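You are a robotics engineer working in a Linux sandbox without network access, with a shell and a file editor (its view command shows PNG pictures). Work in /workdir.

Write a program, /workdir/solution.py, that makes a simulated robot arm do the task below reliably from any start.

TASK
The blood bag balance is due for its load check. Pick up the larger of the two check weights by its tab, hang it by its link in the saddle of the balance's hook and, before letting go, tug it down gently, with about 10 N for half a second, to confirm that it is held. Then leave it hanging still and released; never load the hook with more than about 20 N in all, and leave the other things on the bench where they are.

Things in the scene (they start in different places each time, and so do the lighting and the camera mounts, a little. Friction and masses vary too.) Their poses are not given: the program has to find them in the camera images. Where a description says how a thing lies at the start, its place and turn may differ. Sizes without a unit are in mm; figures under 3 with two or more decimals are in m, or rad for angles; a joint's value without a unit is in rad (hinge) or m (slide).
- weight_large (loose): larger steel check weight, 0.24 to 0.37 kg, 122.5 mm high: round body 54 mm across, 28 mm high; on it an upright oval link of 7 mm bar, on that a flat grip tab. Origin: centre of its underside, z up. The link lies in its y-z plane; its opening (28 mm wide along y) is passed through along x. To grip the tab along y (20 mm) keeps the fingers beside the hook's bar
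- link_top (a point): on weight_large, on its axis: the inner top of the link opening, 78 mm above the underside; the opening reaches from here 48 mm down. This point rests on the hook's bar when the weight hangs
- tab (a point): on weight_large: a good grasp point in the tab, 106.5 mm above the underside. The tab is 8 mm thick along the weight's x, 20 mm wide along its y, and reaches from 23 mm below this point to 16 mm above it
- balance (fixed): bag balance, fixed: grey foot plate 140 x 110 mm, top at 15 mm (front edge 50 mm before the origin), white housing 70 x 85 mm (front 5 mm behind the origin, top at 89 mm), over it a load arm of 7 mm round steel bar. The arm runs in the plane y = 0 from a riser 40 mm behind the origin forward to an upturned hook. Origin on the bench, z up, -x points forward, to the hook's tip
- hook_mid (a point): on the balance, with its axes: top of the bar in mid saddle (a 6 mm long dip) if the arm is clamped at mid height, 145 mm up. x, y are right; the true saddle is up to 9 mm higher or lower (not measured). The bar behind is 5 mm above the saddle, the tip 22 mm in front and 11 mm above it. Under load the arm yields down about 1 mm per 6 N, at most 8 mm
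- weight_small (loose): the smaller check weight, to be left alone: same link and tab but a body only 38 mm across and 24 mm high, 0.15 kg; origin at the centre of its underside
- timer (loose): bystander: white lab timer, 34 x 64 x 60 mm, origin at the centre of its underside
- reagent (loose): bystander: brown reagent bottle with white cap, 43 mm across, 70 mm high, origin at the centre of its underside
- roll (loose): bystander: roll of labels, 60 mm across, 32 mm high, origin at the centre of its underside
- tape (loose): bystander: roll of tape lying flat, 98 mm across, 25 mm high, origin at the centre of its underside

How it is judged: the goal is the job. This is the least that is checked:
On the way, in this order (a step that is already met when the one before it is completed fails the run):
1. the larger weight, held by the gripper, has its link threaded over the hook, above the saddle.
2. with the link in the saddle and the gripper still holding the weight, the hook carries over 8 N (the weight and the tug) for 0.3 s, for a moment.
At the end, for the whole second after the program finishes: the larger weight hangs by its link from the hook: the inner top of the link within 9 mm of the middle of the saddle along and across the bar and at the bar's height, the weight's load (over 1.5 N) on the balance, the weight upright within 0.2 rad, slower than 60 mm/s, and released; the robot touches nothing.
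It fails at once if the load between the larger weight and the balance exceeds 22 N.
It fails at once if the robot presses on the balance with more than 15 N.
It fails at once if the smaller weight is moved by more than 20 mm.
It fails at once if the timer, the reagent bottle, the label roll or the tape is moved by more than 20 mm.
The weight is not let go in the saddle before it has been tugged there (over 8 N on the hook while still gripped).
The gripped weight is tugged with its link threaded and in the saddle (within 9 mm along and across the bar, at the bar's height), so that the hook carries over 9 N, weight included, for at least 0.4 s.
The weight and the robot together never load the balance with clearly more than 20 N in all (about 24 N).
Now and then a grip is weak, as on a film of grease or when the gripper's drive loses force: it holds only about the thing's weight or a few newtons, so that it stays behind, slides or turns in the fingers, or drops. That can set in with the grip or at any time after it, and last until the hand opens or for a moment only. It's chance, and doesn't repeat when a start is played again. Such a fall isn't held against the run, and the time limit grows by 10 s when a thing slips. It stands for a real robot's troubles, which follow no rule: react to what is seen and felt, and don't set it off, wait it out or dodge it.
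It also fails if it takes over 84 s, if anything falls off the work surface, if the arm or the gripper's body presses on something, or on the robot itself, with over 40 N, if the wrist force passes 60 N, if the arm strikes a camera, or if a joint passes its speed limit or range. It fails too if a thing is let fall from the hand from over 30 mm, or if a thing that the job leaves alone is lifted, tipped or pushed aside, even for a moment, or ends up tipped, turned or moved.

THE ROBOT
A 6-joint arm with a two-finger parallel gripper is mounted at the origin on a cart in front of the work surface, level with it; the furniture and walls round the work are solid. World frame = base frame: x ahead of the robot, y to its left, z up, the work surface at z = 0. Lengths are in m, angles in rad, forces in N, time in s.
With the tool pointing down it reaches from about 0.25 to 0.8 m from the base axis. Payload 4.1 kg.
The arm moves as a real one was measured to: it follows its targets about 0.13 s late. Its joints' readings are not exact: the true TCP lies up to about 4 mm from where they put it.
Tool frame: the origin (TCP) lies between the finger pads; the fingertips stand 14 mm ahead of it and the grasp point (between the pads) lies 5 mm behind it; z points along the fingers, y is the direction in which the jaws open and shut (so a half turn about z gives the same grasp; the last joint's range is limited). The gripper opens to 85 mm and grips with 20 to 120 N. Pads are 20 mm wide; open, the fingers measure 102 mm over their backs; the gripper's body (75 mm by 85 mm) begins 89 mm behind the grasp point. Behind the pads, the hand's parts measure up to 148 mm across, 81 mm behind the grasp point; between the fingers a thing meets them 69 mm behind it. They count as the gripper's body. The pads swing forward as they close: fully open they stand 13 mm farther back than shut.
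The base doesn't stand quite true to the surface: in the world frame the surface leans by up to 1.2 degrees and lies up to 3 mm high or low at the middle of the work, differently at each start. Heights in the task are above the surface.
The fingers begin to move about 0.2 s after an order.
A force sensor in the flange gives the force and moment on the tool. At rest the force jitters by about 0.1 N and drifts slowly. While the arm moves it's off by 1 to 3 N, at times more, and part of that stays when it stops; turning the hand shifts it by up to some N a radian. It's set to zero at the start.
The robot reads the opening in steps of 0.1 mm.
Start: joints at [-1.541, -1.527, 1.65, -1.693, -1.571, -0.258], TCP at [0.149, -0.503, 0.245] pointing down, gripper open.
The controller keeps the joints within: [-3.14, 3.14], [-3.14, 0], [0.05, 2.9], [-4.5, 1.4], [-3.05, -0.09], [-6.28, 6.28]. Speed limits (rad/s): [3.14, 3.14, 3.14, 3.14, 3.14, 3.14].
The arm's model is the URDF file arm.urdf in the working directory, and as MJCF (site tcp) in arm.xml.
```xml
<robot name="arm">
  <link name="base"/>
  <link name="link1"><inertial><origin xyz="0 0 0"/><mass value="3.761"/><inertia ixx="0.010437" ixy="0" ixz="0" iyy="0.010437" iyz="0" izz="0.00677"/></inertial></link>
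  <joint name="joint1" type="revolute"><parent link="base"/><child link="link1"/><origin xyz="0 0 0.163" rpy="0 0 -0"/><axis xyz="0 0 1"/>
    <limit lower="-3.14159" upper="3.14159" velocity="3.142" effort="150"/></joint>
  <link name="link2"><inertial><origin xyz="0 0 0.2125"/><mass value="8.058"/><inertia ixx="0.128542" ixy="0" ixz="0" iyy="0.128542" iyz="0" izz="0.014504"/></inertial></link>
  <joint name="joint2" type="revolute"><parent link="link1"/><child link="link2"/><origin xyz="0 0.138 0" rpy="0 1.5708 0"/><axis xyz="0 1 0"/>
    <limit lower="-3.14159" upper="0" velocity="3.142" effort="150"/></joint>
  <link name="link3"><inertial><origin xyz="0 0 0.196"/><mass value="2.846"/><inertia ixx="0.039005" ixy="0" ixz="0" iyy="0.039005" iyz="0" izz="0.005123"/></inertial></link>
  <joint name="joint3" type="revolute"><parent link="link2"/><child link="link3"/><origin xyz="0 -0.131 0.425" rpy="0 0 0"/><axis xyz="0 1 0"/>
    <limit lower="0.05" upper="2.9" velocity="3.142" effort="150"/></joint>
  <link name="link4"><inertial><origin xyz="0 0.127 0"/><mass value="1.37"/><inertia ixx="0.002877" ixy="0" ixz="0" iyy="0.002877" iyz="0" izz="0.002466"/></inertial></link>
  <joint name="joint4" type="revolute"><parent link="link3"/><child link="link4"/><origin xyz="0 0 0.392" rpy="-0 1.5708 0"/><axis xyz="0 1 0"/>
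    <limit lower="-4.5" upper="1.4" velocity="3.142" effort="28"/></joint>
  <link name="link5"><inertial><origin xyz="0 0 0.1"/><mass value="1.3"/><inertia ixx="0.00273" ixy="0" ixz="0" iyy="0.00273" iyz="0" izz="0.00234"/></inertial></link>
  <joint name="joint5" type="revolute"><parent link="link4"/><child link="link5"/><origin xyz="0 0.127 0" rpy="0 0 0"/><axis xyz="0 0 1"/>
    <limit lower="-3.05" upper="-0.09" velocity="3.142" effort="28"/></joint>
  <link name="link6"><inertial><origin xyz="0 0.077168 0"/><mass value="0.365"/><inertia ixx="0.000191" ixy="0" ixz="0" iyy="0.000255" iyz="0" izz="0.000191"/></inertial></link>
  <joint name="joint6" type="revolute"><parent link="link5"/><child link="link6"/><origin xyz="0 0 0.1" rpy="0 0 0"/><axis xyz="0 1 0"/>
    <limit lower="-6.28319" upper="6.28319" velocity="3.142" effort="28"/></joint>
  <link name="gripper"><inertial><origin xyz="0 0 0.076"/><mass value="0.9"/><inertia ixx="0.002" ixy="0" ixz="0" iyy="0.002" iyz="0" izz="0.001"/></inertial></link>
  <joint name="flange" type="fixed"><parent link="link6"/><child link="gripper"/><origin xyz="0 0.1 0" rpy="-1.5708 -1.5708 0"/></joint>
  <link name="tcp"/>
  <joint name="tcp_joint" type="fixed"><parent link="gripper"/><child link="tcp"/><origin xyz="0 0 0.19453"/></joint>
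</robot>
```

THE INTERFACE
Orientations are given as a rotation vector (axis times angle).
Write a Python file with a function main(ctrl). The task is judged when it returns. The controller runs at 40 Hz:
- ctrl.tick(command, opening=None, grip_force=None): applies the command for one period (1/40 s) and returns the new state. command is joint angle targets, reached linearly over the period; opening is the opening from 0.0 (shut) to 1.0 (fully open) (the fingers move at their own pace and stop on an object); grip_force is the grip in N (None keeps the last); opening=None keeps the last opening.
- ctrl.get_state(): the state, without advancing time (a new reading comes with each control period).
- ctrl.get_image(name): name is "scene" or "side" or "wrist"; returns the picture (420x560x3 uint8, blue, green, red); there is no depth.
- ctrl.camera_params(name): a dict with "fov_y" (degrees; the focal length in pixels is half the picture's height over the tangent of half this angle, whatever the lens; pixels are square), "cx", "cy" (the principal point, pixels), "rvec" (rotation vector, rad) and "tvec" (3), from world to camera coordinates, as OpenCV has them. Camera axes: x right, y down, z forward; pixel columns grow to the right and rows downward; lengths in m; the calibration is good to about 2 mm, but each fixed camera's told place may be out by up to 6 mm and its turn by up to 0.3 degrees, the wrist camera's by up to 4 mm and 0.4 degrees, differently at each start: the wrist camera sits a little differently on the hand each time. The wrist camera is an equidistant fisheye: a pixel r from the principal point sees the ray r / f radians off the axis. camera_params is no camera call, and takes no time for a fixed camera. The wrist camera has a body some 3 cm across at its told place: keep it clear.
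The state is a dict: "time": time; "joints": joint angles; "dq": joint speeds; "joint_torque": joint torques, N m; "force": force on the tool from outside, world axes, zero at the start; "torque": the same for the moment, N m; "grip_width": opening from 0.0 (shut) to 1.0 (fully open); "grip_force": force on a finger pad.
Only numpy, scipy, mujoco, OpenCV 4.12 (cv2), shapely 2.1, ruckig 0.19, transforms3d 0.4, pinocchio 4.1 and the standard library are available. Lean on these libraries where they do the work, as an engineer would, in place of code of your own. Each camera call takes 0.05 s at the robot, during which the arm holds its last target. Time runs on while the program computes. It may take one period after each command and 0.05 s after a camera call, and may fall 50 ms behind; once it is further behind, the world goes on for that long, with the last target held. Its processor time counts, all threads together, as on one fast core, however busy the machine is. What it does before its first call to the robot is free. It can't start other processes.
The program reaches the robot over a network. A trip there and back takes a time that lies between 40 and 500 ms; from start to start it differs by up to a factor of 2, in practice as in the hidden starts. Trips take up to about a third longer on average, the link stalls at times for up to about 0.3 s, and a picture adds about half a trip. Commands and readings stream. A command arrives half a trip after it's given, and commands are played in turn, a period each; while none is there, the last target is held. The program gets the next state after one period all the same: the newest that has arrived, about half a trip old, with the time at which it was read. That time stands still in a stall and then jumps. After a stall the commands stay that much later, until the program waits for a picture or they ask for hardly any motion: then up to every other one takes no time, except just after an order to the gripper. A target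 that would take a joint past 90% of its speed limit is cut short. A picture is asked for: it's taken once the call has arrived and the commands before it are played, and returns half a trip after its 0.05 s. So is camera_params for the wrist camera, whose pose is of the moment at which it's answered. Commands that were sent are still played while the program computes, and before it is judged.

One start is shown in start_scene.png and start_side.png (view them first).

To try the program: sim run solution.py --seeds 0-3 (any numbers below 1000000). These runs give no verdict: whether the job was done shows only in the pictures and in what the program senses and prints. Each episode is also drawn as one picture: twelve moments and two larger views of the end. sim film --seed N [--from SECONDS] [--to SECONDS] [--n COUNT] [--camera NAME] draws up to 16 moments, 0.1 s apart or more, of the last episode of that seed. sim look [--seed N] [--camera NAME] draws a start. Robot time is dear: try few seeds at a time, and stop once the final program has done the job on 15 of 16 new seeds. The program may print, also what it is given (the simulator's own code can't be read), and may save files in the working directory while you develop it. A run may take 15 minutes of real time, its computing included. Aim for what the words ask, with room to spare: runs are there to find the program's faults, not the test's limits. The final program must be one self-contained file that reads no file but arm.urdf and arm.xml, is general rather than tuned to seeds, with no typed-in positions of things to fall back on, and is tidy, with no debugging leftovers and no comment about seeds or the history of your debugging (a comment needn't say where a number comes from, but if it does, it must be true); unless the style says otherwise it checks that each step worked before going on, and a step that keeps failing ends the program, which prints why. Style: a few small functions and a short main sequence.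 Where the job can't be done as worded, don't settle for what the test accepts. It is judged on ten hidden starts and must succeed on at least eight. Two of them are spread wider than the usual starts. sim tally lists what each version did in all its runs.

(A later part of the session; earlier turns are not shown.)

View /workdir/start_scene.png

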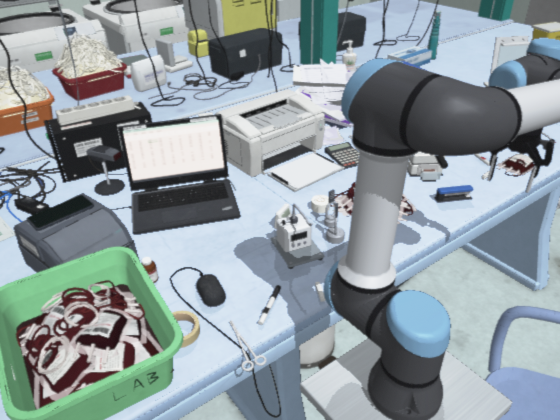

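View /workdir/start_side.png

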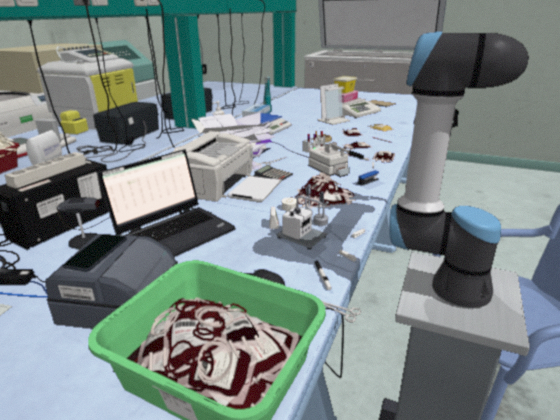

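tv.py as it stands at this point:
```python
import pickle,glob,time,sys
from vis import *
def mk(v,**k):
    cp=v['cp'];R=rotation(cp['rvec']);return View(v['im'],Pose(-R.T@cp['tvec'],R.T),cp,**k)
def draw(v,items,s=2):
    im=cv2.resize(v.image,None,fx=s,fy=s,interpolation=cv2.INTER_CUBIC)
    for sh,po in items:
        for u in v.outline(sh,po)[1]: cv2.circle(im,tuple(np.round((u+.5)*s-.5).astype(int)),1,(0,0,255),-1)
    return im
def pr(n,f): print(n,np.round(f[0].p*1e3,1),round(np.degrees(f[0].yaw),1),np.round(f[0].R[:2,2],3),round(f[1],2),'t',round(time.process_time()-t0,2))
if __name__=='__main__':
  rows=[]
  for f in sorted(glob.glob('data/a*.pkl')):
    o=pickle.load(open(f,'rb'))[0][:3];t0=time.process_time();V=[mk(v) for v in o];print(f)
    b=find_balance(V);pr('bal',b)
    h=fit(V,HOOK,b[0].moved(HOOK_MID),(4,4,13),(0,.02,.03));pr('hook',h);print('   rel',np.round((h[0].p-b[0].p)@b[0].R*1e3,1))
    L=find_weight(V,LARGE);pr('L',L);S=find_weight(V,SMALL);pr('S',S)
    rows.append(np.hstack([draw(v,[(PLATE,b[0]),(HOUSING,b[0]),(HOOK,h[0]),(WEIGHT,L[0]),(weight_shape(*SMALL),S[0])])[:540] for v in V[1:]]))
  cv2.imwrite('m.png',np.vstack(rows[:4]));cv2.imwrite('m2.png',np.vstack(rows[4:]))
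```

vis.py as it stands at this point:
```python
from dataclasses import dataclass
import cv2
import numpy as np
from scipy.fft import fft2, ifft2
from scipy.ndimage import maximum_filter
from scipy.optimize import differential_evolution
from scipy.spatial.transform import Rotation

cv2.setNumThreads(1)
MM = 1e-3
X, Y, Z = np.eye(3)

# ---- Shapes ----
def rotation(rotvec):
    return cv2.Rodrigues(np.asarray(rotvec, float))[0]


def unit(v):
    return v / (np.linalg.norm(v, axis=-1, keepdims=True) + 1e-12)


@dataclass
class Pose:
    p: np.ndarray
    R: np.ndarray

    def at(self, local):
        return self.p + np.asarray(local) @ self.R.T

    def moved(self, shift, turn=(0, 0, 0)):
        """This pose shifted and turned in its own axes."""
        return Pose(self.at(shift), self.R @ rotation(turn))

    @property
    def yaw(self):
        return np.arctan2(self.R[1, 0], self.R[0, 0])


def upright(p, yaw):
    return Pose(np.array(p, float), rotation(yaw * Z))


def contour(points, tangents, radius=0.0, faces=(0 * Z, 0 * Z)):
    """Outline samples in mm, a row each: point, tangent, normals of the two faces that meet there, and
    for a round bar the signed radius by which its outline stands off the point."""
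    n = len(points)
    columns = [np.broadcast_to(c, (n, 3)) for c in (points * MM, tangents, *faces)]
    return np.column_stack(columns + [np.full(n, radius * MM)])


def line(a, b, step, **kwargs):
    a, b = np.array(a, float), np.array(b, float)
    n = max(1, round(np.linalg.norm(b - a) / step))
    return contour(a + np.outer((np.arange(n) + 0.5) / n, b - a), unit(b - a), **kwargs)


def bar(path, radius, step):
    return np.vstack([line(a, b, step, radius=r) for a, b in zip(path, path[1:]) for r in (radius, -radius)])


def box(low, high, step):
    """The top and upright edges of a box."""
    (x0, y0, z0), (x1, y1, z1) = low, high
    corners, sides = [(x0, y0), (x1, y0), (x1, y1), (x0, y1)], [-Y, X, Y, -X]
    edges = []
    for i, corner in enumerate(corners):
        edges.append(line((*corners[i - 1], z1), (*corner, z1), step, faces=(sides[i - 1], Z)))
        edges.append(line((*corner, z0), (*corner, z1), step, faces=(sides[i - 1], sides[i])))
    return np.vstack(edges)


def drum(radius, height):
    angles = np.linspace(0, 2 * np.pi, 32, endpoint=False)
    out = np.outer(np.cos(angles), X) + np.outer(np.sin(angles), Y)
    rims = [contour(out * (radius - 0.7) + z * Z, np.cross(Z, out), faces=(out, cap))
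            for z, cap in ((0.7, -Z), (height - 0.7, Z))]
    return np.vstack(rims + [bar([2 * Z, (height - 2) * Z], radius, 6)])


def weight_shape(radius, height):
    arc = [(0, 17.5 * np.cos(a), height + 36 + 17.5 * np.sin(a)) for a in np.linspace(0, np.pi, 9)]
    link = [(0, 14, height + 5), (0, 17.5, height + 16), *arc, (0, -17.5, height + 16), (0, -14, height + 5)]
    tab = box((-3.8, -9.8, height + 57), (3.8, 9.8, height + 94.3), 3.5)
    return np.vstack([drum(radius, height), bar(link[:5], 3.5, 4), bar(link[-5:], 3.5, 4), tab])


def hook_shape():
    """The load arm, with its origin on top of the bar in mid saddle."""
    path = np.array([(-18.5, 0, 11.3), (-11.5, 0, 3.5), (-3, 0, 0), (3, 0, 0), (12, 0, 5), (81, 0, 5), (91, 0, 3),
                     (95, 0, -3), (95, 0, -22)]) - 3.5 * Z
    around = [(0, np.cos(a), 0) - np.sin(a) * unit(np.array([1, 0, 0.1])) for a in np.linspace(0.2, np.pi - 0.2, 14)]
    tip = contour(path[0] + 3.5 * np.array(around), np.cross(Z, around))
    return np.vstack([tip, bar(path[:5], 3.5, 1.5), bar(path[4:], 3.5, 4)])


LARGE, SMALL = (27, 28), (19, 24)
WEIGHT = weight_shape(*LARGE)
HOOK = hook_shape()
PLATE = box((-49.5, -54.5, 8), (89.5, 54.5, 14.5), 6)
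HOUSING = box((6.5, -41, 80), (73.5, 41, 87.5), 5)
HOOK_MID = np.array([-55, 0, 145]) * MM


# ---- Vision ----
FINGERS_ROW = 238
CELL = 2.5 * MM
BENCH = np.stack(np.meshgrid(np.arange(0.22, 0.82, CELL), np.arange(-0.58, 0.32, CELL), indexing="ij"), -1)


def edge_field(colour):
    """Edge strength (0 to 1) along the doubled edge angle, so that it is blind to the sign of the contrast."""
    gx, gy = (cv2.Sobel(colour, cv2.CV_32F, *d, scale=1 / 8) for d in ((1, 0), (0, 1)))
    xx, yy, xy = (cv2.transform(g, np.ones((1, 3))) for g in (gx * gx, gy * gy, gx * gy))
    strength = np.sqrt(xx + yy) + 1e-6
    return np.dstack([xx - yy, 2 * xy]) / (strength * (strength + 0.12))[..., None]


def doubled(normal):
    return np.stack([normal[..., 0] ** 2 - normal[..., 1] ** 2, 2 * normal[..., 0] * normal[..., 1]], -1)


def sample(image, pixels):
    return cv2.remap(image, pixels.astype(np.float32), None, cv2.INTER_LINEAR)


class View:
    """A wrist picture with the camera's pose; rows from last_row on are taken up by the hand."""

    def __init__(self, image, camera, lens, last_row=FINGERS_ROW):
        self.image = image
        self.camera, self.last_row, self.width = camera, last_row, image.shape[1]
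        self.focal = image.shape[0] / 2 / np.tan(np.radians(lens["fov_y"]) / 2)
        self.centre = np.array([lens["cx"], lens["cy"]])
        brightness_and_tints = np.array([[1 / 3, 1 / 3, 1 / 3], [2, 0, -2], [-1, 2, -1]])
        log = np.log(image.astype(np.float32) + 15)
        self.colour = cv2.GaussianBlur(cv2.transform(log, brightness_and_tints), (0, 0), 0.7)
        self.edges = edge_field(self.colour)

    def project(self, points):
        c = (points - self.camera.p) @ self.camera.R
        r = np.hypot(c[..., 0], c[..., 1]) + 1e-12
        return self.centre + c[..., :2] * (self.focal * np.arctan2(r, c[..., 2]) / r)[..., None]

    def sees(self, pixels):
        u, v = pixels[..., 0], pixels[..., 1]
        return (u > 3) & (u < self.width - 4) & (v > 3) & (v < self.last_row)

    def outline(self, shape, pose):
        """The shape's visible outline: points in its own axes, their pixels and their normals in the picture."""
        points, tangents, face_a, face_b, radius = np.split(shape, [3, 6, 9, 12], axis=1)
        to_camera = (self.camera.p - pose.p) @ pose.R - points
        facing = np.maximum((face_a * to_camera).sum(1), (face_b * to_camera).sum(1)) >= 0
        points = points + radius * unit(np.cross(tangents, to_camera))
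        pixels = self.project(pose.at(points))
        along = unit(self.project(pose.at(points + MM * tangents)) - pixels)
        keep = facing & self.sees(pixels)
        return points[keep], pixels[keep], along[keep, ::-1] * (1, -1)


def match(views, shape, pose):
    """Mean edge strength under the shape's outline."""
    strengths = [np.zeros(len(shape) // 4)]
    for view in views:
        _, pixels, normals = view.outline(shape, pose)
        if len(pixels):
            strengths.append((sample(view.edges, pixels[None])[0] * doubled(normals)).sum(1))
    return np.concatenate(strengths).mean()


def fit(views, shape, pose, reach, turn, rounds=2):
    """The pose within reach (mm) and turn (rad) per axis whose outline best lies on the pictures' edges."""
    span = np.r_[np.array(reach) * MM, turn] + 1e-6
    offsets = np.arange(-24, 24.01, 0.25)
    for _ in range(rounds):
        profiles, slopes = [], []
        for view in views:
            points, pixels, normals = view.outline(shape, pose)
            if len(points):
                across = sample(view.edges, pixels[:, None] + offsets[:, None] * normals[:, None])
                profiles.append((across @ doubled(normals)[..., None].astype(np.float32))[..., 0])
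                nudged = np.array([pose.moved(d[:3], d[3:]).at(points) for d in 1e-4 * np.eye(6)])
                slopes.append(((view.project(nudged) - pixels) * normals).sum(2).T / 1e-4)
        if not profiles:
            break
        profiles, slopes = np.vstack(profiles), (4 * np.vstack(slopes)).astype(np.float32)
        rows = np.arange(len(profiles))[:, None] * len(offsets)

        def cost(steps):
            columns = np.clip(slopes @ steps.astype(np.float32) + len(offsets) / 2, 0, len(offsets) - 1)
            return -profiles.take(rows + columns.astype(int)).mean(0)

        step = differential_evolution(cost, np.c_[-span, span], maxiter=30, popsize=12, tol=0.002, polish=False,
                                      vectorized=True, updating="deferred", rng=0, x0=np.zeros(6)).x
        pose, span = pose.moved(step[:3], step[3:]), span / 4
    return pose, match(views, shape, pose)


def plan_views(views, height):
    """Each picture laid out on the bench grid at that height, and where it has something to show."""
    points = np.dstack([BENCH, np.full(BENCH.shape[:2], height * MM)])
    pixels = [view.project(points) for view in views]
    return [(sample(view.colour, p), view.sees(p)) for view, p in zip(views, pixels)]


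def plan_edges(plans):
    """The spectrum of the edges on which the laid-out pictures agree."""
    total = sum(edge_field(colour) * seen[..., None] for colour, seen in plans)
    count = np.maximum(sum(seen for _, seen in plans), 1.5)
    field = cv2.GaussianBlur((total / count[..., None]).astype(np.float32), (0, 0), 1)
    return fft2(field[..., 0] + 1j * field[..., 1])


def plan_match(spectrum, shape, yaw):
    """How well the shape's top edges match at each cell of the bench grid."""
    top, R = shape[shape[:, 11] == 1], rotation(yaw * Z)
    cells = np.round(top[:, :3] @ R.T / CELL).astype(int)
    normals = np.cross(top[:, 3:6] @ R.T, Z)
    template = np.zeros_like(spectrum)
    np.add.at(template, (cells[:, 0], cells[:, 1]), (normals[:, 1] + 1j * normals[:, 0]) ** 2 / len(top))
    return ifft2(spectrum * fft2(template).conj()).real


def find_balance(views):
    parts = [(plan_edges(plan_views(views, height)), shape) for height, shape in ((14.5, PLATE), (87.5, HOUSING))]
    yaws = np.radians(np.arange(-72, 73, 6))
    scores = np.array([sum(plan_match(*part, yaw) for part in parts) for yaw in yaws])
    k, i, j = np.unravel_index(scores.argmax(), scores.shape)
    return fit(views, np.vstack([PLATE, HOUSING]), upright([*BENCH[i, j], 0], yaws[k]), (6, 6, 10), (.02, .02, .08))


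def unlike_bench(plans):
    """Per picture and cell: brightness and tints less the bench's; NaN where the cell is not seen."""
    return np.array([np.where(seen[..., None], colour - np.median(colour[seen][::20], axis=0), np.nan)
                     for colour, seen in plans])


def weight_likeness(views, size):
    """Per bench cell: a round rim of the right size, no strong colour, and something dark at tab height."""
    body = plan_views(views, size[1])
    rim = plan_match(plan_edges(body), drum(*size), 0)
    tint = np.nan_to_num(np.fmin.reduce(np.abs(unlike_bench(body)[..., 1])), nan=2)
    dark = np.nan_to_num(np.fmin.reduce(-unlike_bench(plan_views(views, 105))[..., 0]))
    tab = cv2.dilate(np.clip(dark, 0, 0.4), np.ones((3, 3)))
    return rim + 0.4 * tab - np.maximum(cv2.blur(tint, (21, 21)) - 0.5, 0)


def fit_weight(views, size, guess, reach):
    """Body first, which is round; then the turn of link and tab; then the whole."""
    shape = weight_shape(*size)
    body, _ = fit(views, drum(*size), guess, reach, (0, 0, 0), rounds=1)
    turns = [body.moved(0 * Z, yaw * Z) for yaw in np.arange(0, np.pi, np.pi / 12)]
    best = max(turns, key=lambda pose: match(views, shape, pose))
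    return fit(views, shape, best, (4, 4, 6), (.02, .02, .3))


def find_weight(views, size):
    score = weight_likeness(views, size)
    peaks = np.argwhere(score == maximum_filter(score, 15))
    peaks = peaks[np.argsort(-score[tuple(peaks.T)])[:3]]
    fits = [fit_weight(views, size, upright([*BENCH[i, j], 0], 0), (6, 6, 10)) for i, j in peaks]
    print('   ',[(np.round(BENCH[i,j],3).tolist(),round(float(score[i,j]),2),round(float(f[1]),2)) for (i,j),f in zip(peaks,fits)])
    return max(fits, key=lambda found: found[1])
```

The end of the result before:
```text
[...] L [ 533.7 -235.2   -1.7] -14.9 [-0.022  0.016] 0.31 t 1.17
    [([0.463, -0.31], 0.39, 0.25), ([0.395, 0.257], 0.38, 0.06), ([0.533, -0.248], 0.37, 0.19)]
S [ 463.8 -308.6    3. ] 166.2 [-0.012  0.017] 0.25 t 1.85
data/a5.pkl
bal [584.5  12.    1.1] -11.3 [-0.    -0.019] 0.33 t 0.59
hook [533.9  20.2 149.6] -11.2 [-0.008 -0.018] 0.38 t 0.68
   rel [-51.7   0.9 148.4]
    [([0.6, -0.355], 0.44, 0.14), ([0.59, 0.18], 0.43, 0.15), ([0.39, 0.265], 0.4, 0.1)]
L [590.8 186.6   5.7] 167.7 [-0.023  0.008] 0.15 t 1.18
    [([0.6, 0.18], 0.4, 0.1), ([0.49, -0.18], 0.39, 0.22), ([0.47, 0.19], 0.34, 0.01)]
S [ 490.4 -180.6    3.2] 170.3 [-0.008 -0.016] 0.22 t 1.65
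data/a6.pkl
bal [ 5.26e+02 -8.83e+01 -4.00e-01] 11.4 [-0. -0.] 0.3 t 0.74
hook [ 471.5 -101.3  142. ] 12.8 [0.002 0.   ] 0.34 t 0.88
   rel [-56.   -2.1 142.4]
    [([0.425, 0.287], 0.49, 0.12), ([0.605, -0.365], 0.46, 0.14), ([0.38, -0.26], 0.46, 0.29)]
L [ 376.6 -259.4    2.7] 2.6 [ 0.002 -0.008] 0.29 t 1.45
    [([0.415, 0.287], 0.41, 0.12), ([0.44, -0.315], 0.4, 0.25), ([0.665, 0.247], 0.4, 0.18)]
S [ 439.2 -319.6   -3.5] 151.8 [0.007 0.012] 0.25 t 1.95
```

```bash
cd /workdir; python - <<'E'
s=open('vis.py').read()
i=s.index("def weight_likeness");j=s.index("def fit_weight")
s=s[:i]+'''def weight_likeness(views, size):
    """Per bench cell: a round rim of the right size, no strong colour, and a small dark thing at tab height."""
    body = plan_views(views, size[1])
    rim = plan_match(plan_edges(body), drum(*size), 0)
    tint = np.nan_to_num(np.fmin.reduce(np.abs(unlike_bench(body)[..., 1])), nan=2)
    darkness = -unlike_bench(plan_views(views, 108))[..., 0]
    dark = np.clip(np.nan_to_num(np.fmin.reduce(darkness)), 0, 0.5)
    tab = (cv2.dilate(dark, np.ones((3, 3))) - cv2.blur(dark, (25, 25))) * (np.isfinite(darkness).sum(0) > 1)
    return rim + 0.5 * tab - np.maximum(cv2.blur(tint, (21, 21)) - 0.4, 0)


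'''+s[j:]
open('vis.py','w').write(s)
E
OMP_NUM_THREADS=1 python tv.py | grep -v -e bal -e hook -e rel
```

```text
data/a0.pkl
    [([0.603, -0.358], 0.46, 0.11), ([0.473, 0.172], 0.4, 0.02), ([0.55, 0.042], 0.37, 0.05)]
L [ 603.4 -360.8    1.6] -1.4 [-0.018  0.005] 0.11 t 1.49
    [([0.463, -0.178], 0.48, 0.2), ([0.465, 0.175], 0.35, 0.02), ([0.595, -0.353], 0.34, 0.1)]
S [ 459.6 -178.3   -9. ] -5.3 [-0.004  0.023] 0.2 t 2.17
data/a1.pkl
    [([0.4, -0.315], 0.51, 0.34), ([0.593, 0.18], 0.5, 0.06), ([0.418, 0.277], 0.39, 0.13)]
L [ 395.6 -320.9   -4.9] 1.9 [-0.004 -0.016] 0.34 t 0.9
    [([0.448, -0.205], 0.48, 0.32), ([0.405, -0.32], 0.44, 0.18), ([0.473, 0.185], 0.41, -0.01)]
S [ 445.1 -206.    -1.1] 144.7 [-0.007 -0.026] 0.32 t 1.57
data/a2.pkl
    [([0.485, -0.21], 0.61, 0.3), ([0.53, -0.0], 0.42, 0.09), ([0.593, 0.18], 0.4, 0.13)]
L [ 486.5 -207.3   -2.3] 93.1 [-0.016 -0.011] 0.3 t 1.14
    [([0.415, -0.15], 0.47, 0.23), ([0.483, -0.198], 0.45, 0.13), ([0.483, -0.223], 0.44, 0.1)]
S [ 414.3 -148.1   -5.3] 56.0 [ 0.003 -0.019] 0.23 t 1.69
data/a3.pkl
    [([0.573, -0.233], 0.54, 0.32), ([0.603, -0.36], 0.48, 0.11), ([0.478, 0.182], 0.43, 0.06)]
L [ 577.  -235.4   -3. ] 130.1 [ 0.011 -0.022] 0.32 t 1.47
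    [([0.47, -0.198], 0.49, 0.26), ([0.47, 0.182], 0.41, 0.03), ([0.565, -0.228], 0.41, 0.15)]
S [ 465.5 -196.7   -4.8] 12.5 [ 0.004 -0.016] 0.26 t 2.01
data/a4.pkl
    [([0.533, -0.235], 0.54, 0.31), ([0.593, 0.177], 0.47, 0.09), ([0.385, 0.252], 0.41, 0.13)]
L [ 533.7 -235.2   -1.7] -14.9 [-0.022  0.016] 0.31 t 1.74
    [([0.463, -0.31], 0.47, 0.25), ([0.53, -0.245], 0.43, 0.2), ([0.555, 0.135], 0.35, -0.0)]
S [ 463.8 -308.6    3. ] 166.2 [-0.012  0.017] 0.25 t 2.63
data/a5.pkl
    [([0.593, 0.18], 0.43, 0.11), ([0.6, -0.345], 0.41, 0.11), ([0.473, 0.187], 0.37, 0.08)]
L [586.7 183.7   8.2] 157.3 [-0.015  0.026] 0.11 t 1.89
    [([0.49, -0.18], 0.48, 0.22), ([0.468, 0.187], 0.39, 0.04), ([0.6, 0.18], 0.39, 0.1)]
S [ 490.4 -180.6    3.2] 170.3 [-0.008 -0.016] 0.22 t 2.58
data/a6.pkl
    [([0.38, -0.26], 0.53, 0.29), ([0.603, -0.365], 0.48, 0.14), ([0.595, 0.18], 0.44, 0.07)]
L [ 376.6 -259.4    2.7] 2.6 [ 0.002 -0.008] 0.29 t 1.21
    [([0.44, -0.315], 0.47, 0.25), ([0.38, -0.253], 0.42, 0.14), ([0.473, 0.182], 0.38, -0.02)]
S [ 439.2 -319.6   -3.5] 151.8 [0.007 0.012] 0.25 t 1.8
```

```bash
cd /workdir; python - <<'E'
s=open('vis.py').read()
s=s.replace("FINGERS_ROW = 238\n","OPEN_HAND = np.array([(0, 310), (75, 295), (150, 236), (175, 236), (180, 330), (290, 330), (295, 236), (328, 236),\n                      (350, 300), (420, 310), (470, 416)])\n")
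s=s.replace("last_row=FINGERS_ROW","hand=OPEN_HAND").replace("self.camera, self.last_row, self.width = camera, last_row,","self.camera, self.hand, self.width = camera, hand,")
s=s.replace("(v < self.last_row)","(v < np.interp(u, *self.hand.T))")
s='\n'.join(l for l in s.split('\n') if "print('   '" not in l)
open('vis.py','w').write(s)
E
cat > ctl.py <<'E'

# ---- Arm ----
import mujoco
RATE = 40
STROKE = 85 * MM
TAB_HEIGHT = 106.5 * MM
LINK_TOP = 78 * MM * Z
GRIP_HEIGHT = TAB_HEIGHT - 3.5 * MM
FLIP = rotation(np.pi * X)


class Failed(Exception):
    pass


def hand_down(p, yaw):
    return Pose(np.array(p, float), rotation(yaw * Z) @ FLIP)


class Arm:
    def __init__(self, ctrl):
        self.model = mujoco.MjModel.from_xml_path("arm.xml")
        self.data = mujoco.MjData(self.model)
        self.ctrl, self.state = ctrl, ctrl.get_state()
        self.joints = np.array(self.state["joints"])
        self.pose = self.forward(self.joints)
        self.lens = ctrl.camera_params("wrist")
        R = rotation(self.lens["rvec"])
        self.mount = Pose(self.pose.R.T @ (-R.T @ self.lens["tvec"] - self.pose.p), self.pose.R.T @ R.T)
        self.log = []

    def forward(self, joints):
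        self.data.qpos[:] = joints
        mujoco.mj_kinematics(self.model, self.data)
        return Pose(self.data.site_xpos[0].copy(), self.data.site_xmat[0].reshape(3, 3).copy())

    def inverse(self, pose):
        joints, jacobian = self.joints.copy(), np.zeros((6, 6))
        for _ in range(3):
            now = self.forward(joints)
            mujoco.mj_comPos(self.model, self.data)
            mujoco.mj_jacSite(self.model, self.data, jacobian[:3], jacobian[3:], 0)
            turn = Rotation.from_matrix(pose.R @ now.R.T).as_rotvec()
            joints += np.linalg.solve(jacobian, np.r_[pose.p - now.p, turn])
        return joints

    def tick(self, **gripper):
        self.state = self.ctrl.tick(self.joints, **gripper)
        self.log.append((self.pose.p.copy(), self.forward(self.state["joints"]).p, self.state))
        return self.state

    def hold(self, seconds):
        return [self.tick() for _ in range(round(seconds * RATE))]

    def move(self, goal, speed=0.3, least=0.5):
        start = self.pose
        turn = Rotation.from_matrix(start.R.T @ goal.R).as_rotvec()
        distance = np.linalg.norm(goal.p - start.p)
        seconds = max(least, 1.5 * distance / speed, 1.9 * np.sqrt(distance), 0.9 * np.linalg.norm(turn))
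        for u in np.linspace(0, 1, int(seconds * RATE) + 1)[1:]:
            u = u ** 3 * (10 - 15 * u + 6 * u * u)
            self.pose = Pose(start.p + u * (goal.p - start.p), start.R @ rotation(u * turn))
            self.joints = self.inverse(self.pose)
            self.tick()

    def shift(self, offset, **pace):
        self.move(Pose(self.pose.p + offset, self.pose.R), **pace)

    def settle(self):
        for _ in range(3 * RATE):
            if np.linalg.norm(self.forward(self.tick()["joints"]).p - self.pose.p) < 0.15 * MM:
                return

    def force(self):
        self.settle()
        return np.mean([s["force"] for s in self.hold(0.2)], axis=0)

    def grip(self, width):
        self.tick(opening=width / STROKE, grip_force=80)

    def look(self, **k):
        self.hold(0.3)
        image = self.ctrl.get_image("wrist")
        hand = self.forward(self.ctrl.get_state()["joints"])
        v = View(image, Pose(hand.at(self.mount.p), hand.R @ self.mount.R), self.lens, **k)
        SAVED.append((image, v.camera.p, v.camera.R, hand.p, hand.R))
        return v

    def look_from(self, poses):
        views = []
        for pose in poses:
            self.move(pose, speed=0.5)
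            views.append(self.look())
        return views

SAVED=[]
def pr(arm,n,f): print(round(arm.state['time'],1),n,np.round(f[0].p*1e3,1),round(np.degrees(f[0].yaw),1),np.round(f[0].R[:2,2],3),round(f[1],2))
def run(arm):
    V=arm.look_from([hand_down((x,y,.32),0) for x,y in ((.37,-.36),(.37,-.17),(.49,-.15),(.49,.06))])
    b=find_balance(V);pr(arm,'bal',b)
    h=fit(V,HOOK,b[0].moved(HOOK_MID),(6,6,14),(0,.02,.03));pr(arm,'hook',h)
    L=find_weight(V,LARGE);pr(arm,'L',L);S=find_weight(V,SMALL);pr(arm,'S',S)
    hk=upright(h[0].p,h[0].yaw)
    V=arm.look_from([hand_down(hk.at((-.055,y,.06)),hk.yaw) for y in (.115,-.065)])
    h=fit(V,HOOK,h[0],(5,5,7),(0,.02,.04));pr(arm,'hook',h)
    hk=upright(h[0].p,h[0].yaw)
    near=lambda a: hk.yaw+(a-hk.yaw+np.pi/2)%np.pi-np.pi/2
    w=upright(L[0].p,near(L[0].yaw))
    V=arm.look_from([hand_down(w.at((-.03,y,.2)),w.yaw) for y in (.095,-.045)])
    L=fit_weight(V,LARGE,w,(8,8,8));pr(arm,'L',L)
    tab=L[0].at(GRIP_HEIGHT*Z); yaw=near(L[0].yaw)
    arm.grip(.05)
    arm.move(hand_down(tab+.06*Z,yaw)); arm.move(hand_down(tab,yaw),speed=.15)
    print(arm.force()); arm.grip(0); arm.hold(1.2); print(arm.force(),arm.state['grip_width']*85,arm.state['grip_force'])
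    arm.look()
    arm.shift(.015*Z); print(arm.force()); arm.look()
    arm.shift((.245-arm.pose.p[2])*Z)
    link=GRIP_HEIGHT-LINK_TOP[2]
    arm.move(hand_down([*hk.at((-.045,0,0))[:2],.245],hk.yaw))
    arm.move(hand_down(hk.at((-.045,0,link+.024)),hk.yaw)); arm.look()
    arm.move(hand_down(hk.at((0,0,link+.024)),hk.yaw),speed=.08); arm.look()
    arm.move(hand_down(hk.at((0,0,link+.006)),hk.yaw),speed=.08)
    f0=arm.force()
    for i in range(12):
        arm.shift(-MM*Z,least=.2); f=arm.force()-f0; print(round(arm.state['time'],2),5-i,np.round(f,2))
        if f[2]>10: break
    arm.shift((f[2]-3)/6*MM*Z,least=.3); print(arm.force()-f0)
    arm.grip(.05); arm.hold(1); print(arm.force()-f0); arm.shift(.06*Z); arm.shift(hk.R@[-.03,.05,0]); arm.look()

def main(ctrl):
    import pickle,glob
    arm=Arm(ctrl)
    try: run(arm)
    finally: pickle.dump((SAVED,arm.lens,arm.log),open('data/c%02d.pkl'%len(glob.glob('data/c*.pkl')),'wb'))
E
cat vis.py ctl.py > p4.py; sim run p4.py --seeds 1
```

```text
seed 1: ran (36.59 s, 1.07 s of it while the program computed)
  peaks (forces smoothed over 0.04 s; joint_speed as a share of its limit): {'wrist_N': 6.49, 'joint_speed': 0.89}
  printed:
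    5.6 bal [516.4  -0.8   1.3] 17.6 [ 0.013 -0.   ] 0.32
    5.6 hook [467.2 -17.5 147.6] 18.0 [0.031 0.006] 0.36
    5.6 L [ 378.1 -274.4    4.8] 78.4 [ 0.021 -0.005] 0.25
    5.6 S [ 461.8 -177.3   -6.5] 5.1 [-0.024  0.004] 0.21
    9.3 hook [468.6 -17.3 143.7] 18.2 [ 0.009 -0.002] 0.38
    12.1 L [ 374.4 -278.5    5.7] 78.6 [0.021 0.003] 0.28
    [-3.44690621  8.8078537   0.32799958]
    [-2.95283329  8.39497704  0.66208211] 19.64555035128806 5.768343955278397
    [-3.1944349   8.44109458 -0.87574745]
    24.04 5 [ 0.24 -0.04 -0.14]
    24.75 4 [ 0.26 -0.05 -0.31]
    25.43 3 [ 0.34 -0.01 -0.07]
    26.11 2 [ 0.29  0.12 -0.17]
    26.8 1 [ 0.08 -0.34 -0.2 ]
    27.52 0 [ 0.15 -0.14 -0.5 ]
    28.18 -1 [ 0.28 -0.13 -0.47]
    28.88 -2 [ 0.19 -0.23 -0.77]
    29.56 -3 [ 0.04 -0.19 -0.47]
    30.23 -4 [-0.13 -0.2  -0.18]
    30.9 -5 [ 0.02 -0.06 -0.35]
    31.57 -6 [-0.06 -0.51 -0.26]
    [-0.06047587 -0.44703802 -0.1467359 ]
    [-0.18502214 -0.31299919 -0.23736225]
seed 1 drawn, picture: /workdir/pics/film_10_1.png
1 run
```

View /workdir/pics/film_10_1.png

```bash
cd /workdir; python -c "
import pickle,cv2,numpy as np
o,fx,l=pickle.load(open('data/c00.pkl','rb'))
ims=[v[0] for v in o][4:]
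cv2.imwrite('m.png',np.vstack([np.hstack(ims[i:i+3]) for i in (0,3,6)]))
for p,m,s in l[::4]:
  if 14<s['time']<22: print(round(s['time'],2),np.round(m*1e3,1),np.round(s['force'],1),round(s['grip_width']*85,1),round(s['grip_force'],1))
"
```

View /workdir/m.png

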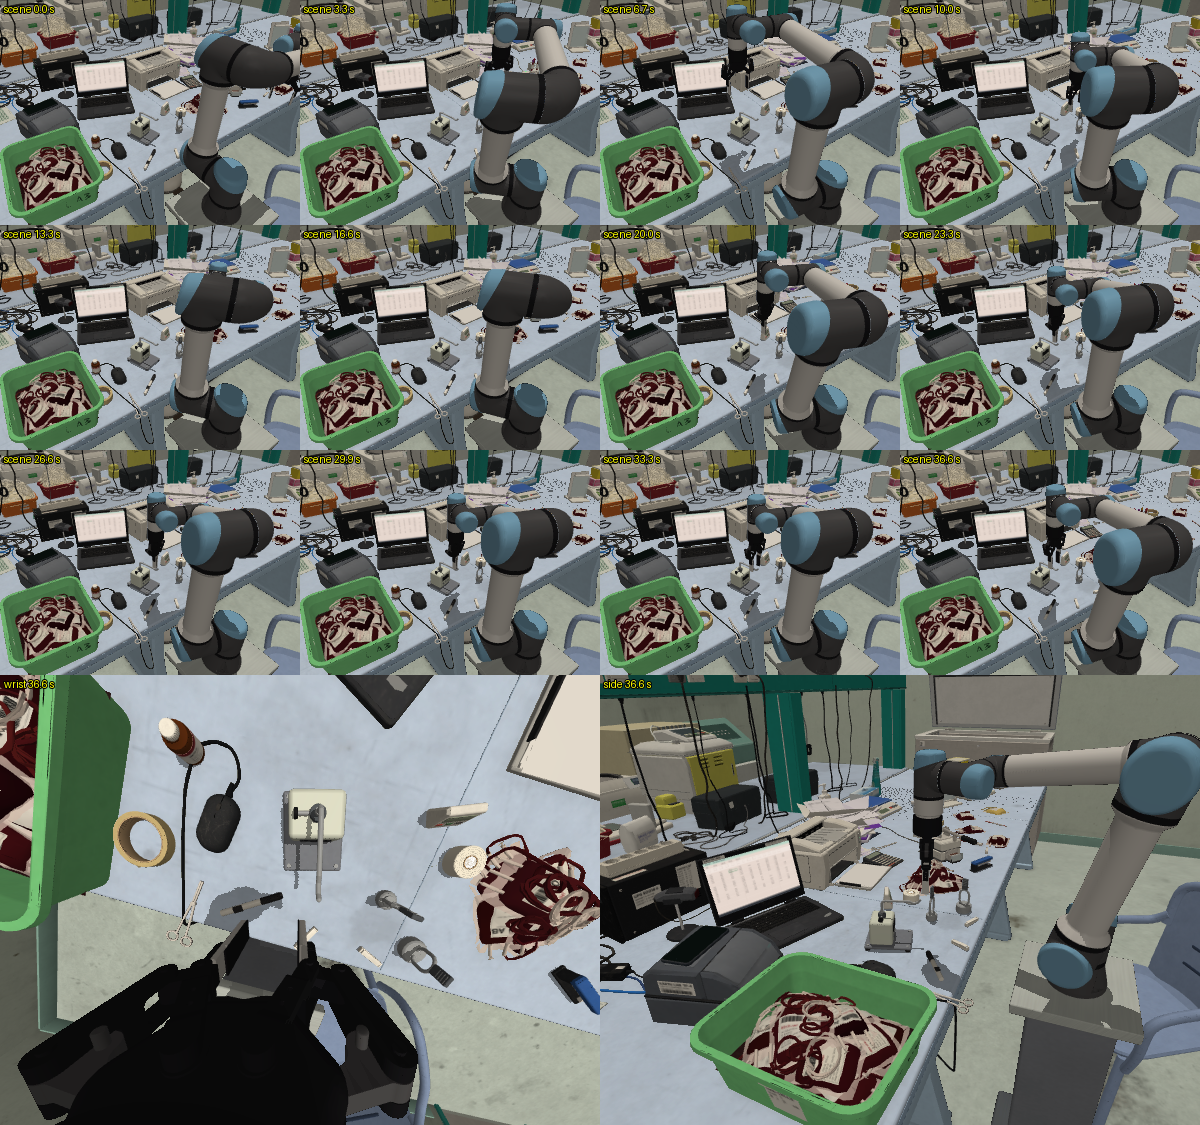

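```text
14.03 [ 376.6 -278.2  108.8] [-3.2  8.4  0. ] 50.0 0.0
14.12 [ 376.6 -278.2  108.7] [-3.3  8.9  0.4] 50.0 0.0
14.22 [ 376.6 -278.2  108.7] [-3.4  8.6 -0.1] 50.0 0.0
14.32 [ 376.6 -278.2  108.7] [-3.8  8.5  0.2] 50.0 0.0
14.43 [ 376.6 -278.2  108.7] [-3.2  8.7  0.1] 50.0 0.0
14.53 [ 376.6 -278.2  108.7] [-3.8  8.8  0.2] 50.0 0.0
14.59 [ 376.6 -278.2  108.7] [-3.4  8.8  0.2] 46.5 0.0
14.72 [ 376.6 -278.2  108.7] [-3.6  8.7  0.2] 26.7 0.0
14.78 [ 376.7 -278.2  108.8] [-1.3  8.2  9.4] 18.2 29.1
14.93 [ 376.8 -278.4  109.1] [-3.3  9.2  6.7] 15.7 81.0
15.03 [ 376.8 -278.4  109.1] [-2.9  7.8  1.2] 16.4 70.1
15.12 [ 376.7 -278.2  108.8] [-3.3  8.6  0.7] 19.6 5.4
15.23 [ 376.7 -278.2  108.8] [-3.2  8.5  1.2] 19.6 5.4
15.31 [ 376.7 -278.2  108.8] [-2.8  8.5  0.8] 19.6 5.4
15.43 [ 376.7 -278.2  108.8] [-2.7  8.3  0.9] 19.6 5.4
15.52 [ 376.7 -278.2  108.8] [-2.8  8.5  0.7] 19.6 5.4
15.63 [ 376.7 -278.2  108.8] [-3.   8.3  0.5] 19.6 5.8
15.7 [ 376.7 -278.2  108.8] [-2.9  8.1  0.7] 19.6 5.8
15.81 [ 376.7 -278.2  108.8] [-2.8  8.7  1. ] 19.6 5.8
15.92 [ 376.7 -278.2  108.8] [-2.9  8.7  1. ] 19.6 5.8
16.33 [ 376.7 -278.2  108.8] [-2.9  8.5  0.9] 19.6 5.8
16.43 [ 376.7 -278.2  108.8] [-2.9  8.2  0.6] 19.6 5.8
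16.54 [ 376.6 -278.2  108.9] [-3.5  8.4 -0.2] 19.6 5.8
16.62 [ 376.6 -278.1  109.5] [-2.9  8.9 -0.5] 19.6 5.8
16.73 [ 376.6 -278.1  113.2] [-3.   8.7 -0.8] 19.5 5.8
16.84 [ 376.6 -278.2  118.4] [-2.8  8.7 -1.2] 19.5 5.8
16.93 [ 376.6 -278.2  121.7] [-2.9  8.6 -0.5] 19.5 5.8
17.04 [ 376.6 -278.2  123.3] [-3.4  8.  -0.9] 19.5 5.8
17.14 [ 376.6 -278.2  123.6] [-3.2  8.3 -1. ] 19.5 5.8
17.23 [ 376.6 -278.2  123.7] [-3.1  8.4 -0.5] 19.5 5.8
17.3 [ 376.6 -278.2  123.7] [-3.6  8.9 -0.9] 19.5 5.8
17.4 [ 376.6 -278.2  123.7] [-3.2  8.5 -0.7] 19.5 5.8
17.52 [ 376.6 -278.2  123.7] [-3.   8.4 -0.9] 19.5 5.8
17.88 [ 376.6 -278.2  123.7] [-3.1  8.4 -0.6] 19.5 5.8
17.98 [ 376.6 -278.2  123.7] [-3.2  8.4 -0.7] 19.5 5.8
18.09 [ 376.6 -278.2  123.7] [-2.8  8.1 -0.6] 19.5 5.8
18.18 [ 376.5 -278.1  124.8] [-3.   8.4 -1.3] 19.5 5.8
18.29 [ 376.4 -278.   134.2] [-2.7  8.4 -1.9] 19.4 5.8
18.39 [ 376.5 -278.1  153.2] [-1.9  8.4 -2.3] 6.1 0.0
18.49 [ 376.8 -278.5  183. ] [-4.7  9.2  0.5] 0.0 0.0
18.57 [ 377.  -278.8  209. ] [-4.2  8.4  0.6] 0.0 0.0
18.7 [ 377.  -278.7  235.7] [-3.1  8.2  1.7] 0.0 0.0
18.8 [ 376.8 -278.4  243. ] [-3.1  8.4  0.1] 0.0 0.0
18.88 [ 376.8 -277.5  244.5] [-3.4  7.6  0.2] 0.0 0.0
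19.01 [ 378.  -270.9  244.8] [-4.   7.  -0.2] 0.0 0.0
19.1 [ 380.5 -258.8  244.9] [-3.4  7.7 -0.5] 0.0 0.0
19.18 [ 384.1 -241.7  244.9] [-4.6  6.4 -0.4] 0.0 0.0
19.3 [ 390.9 -208.8  245. ] [-2.4  6.7 -1.2] 0.0 0.0
19.4 [ 397.9 -174.8  245. ] [-0.5  6.  -0.3] 0.0 0.0
19.49 [ 404.6 -141.8  245.1] [-1.2  7.8  0.3] 0.0 0.0
19.6 [ 412.  -104.5  245.1] [-0.5  7.3  1.2] 0.0 0.0
19.68 [416.9 -79.5 245.1] [-1.8  6.9  0.1] 0.0 0.0
19.79 [421.6 -54.5 245.1] [2.2 6.5 0. ] 0.0 0.0
19.89 [424.2 -40.3 245.1] [1.  8.5 0.1] 0.0 0.0
20.0 [425.4 -33.5 245. ] [ 0.8  7.2 -0.2] 0.0 0.0
20.09 [425.8 -31.8 244.3] [0.8 6.8 0. ] 0.0 0.0
20.19 [426.1 -31.5 238.9] [0.5 7.3 2.2] 0.0 0.0
20.29 [426.2 -31.4 225. ] [1.1 7.4 0.4] 0.0 0.0
20.4 [425.9 -31.3 207. ] [ 0.4  6.4 -1.1] 0.0 0.0
20.49 [425.7 -31.2 197.4] [ 1.1  6.8 -0.8] 0.0 0.0
20.89 [425.8 -31.3 192.7] [0.8 6.5 0.7] 0.0 0.0
20.98 [425.9 -31.3 192.7] [1.2 6.3 0.7] 0.0 0.0
21.09 [425.9 -31.3 192.7] [0.9 6.4 0.8] 0.0 0.0
21.18 [426.2 -31.2 192.7] [0.7 6.  0.3] 0.0 0.0
21.28 [428.3 -30.5 192.7] [ 0.6  6.7 -0.1] 0.0 0.0
21.39 [433.9 -28.7 192.8] [-0.1  6.5  0.1] 0.0 0.0
21.49 [440.5 -26.6 192.8] [ 0.   6.7 -0.4] 0.0 0.0
21.59 [447.8 -24.1 192.8] [0.4 6.3 0. ] 0.0 0.0
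21.68 [455.5 -21.6 192.8] [1.3 6.7 0.8] 0.0 0.0
21.79 [463.  -19.2 192.7] [1.5 7.5 0. ] 0.0 0.0
21.89 [466.9 -17.9 192.7] [ 0.3  6.3 -0. ] 0.0 0.0
21.99 [468.2 -17.4 192.7] [ 0.3  6.4 -0.1] 0.0 0.0
```

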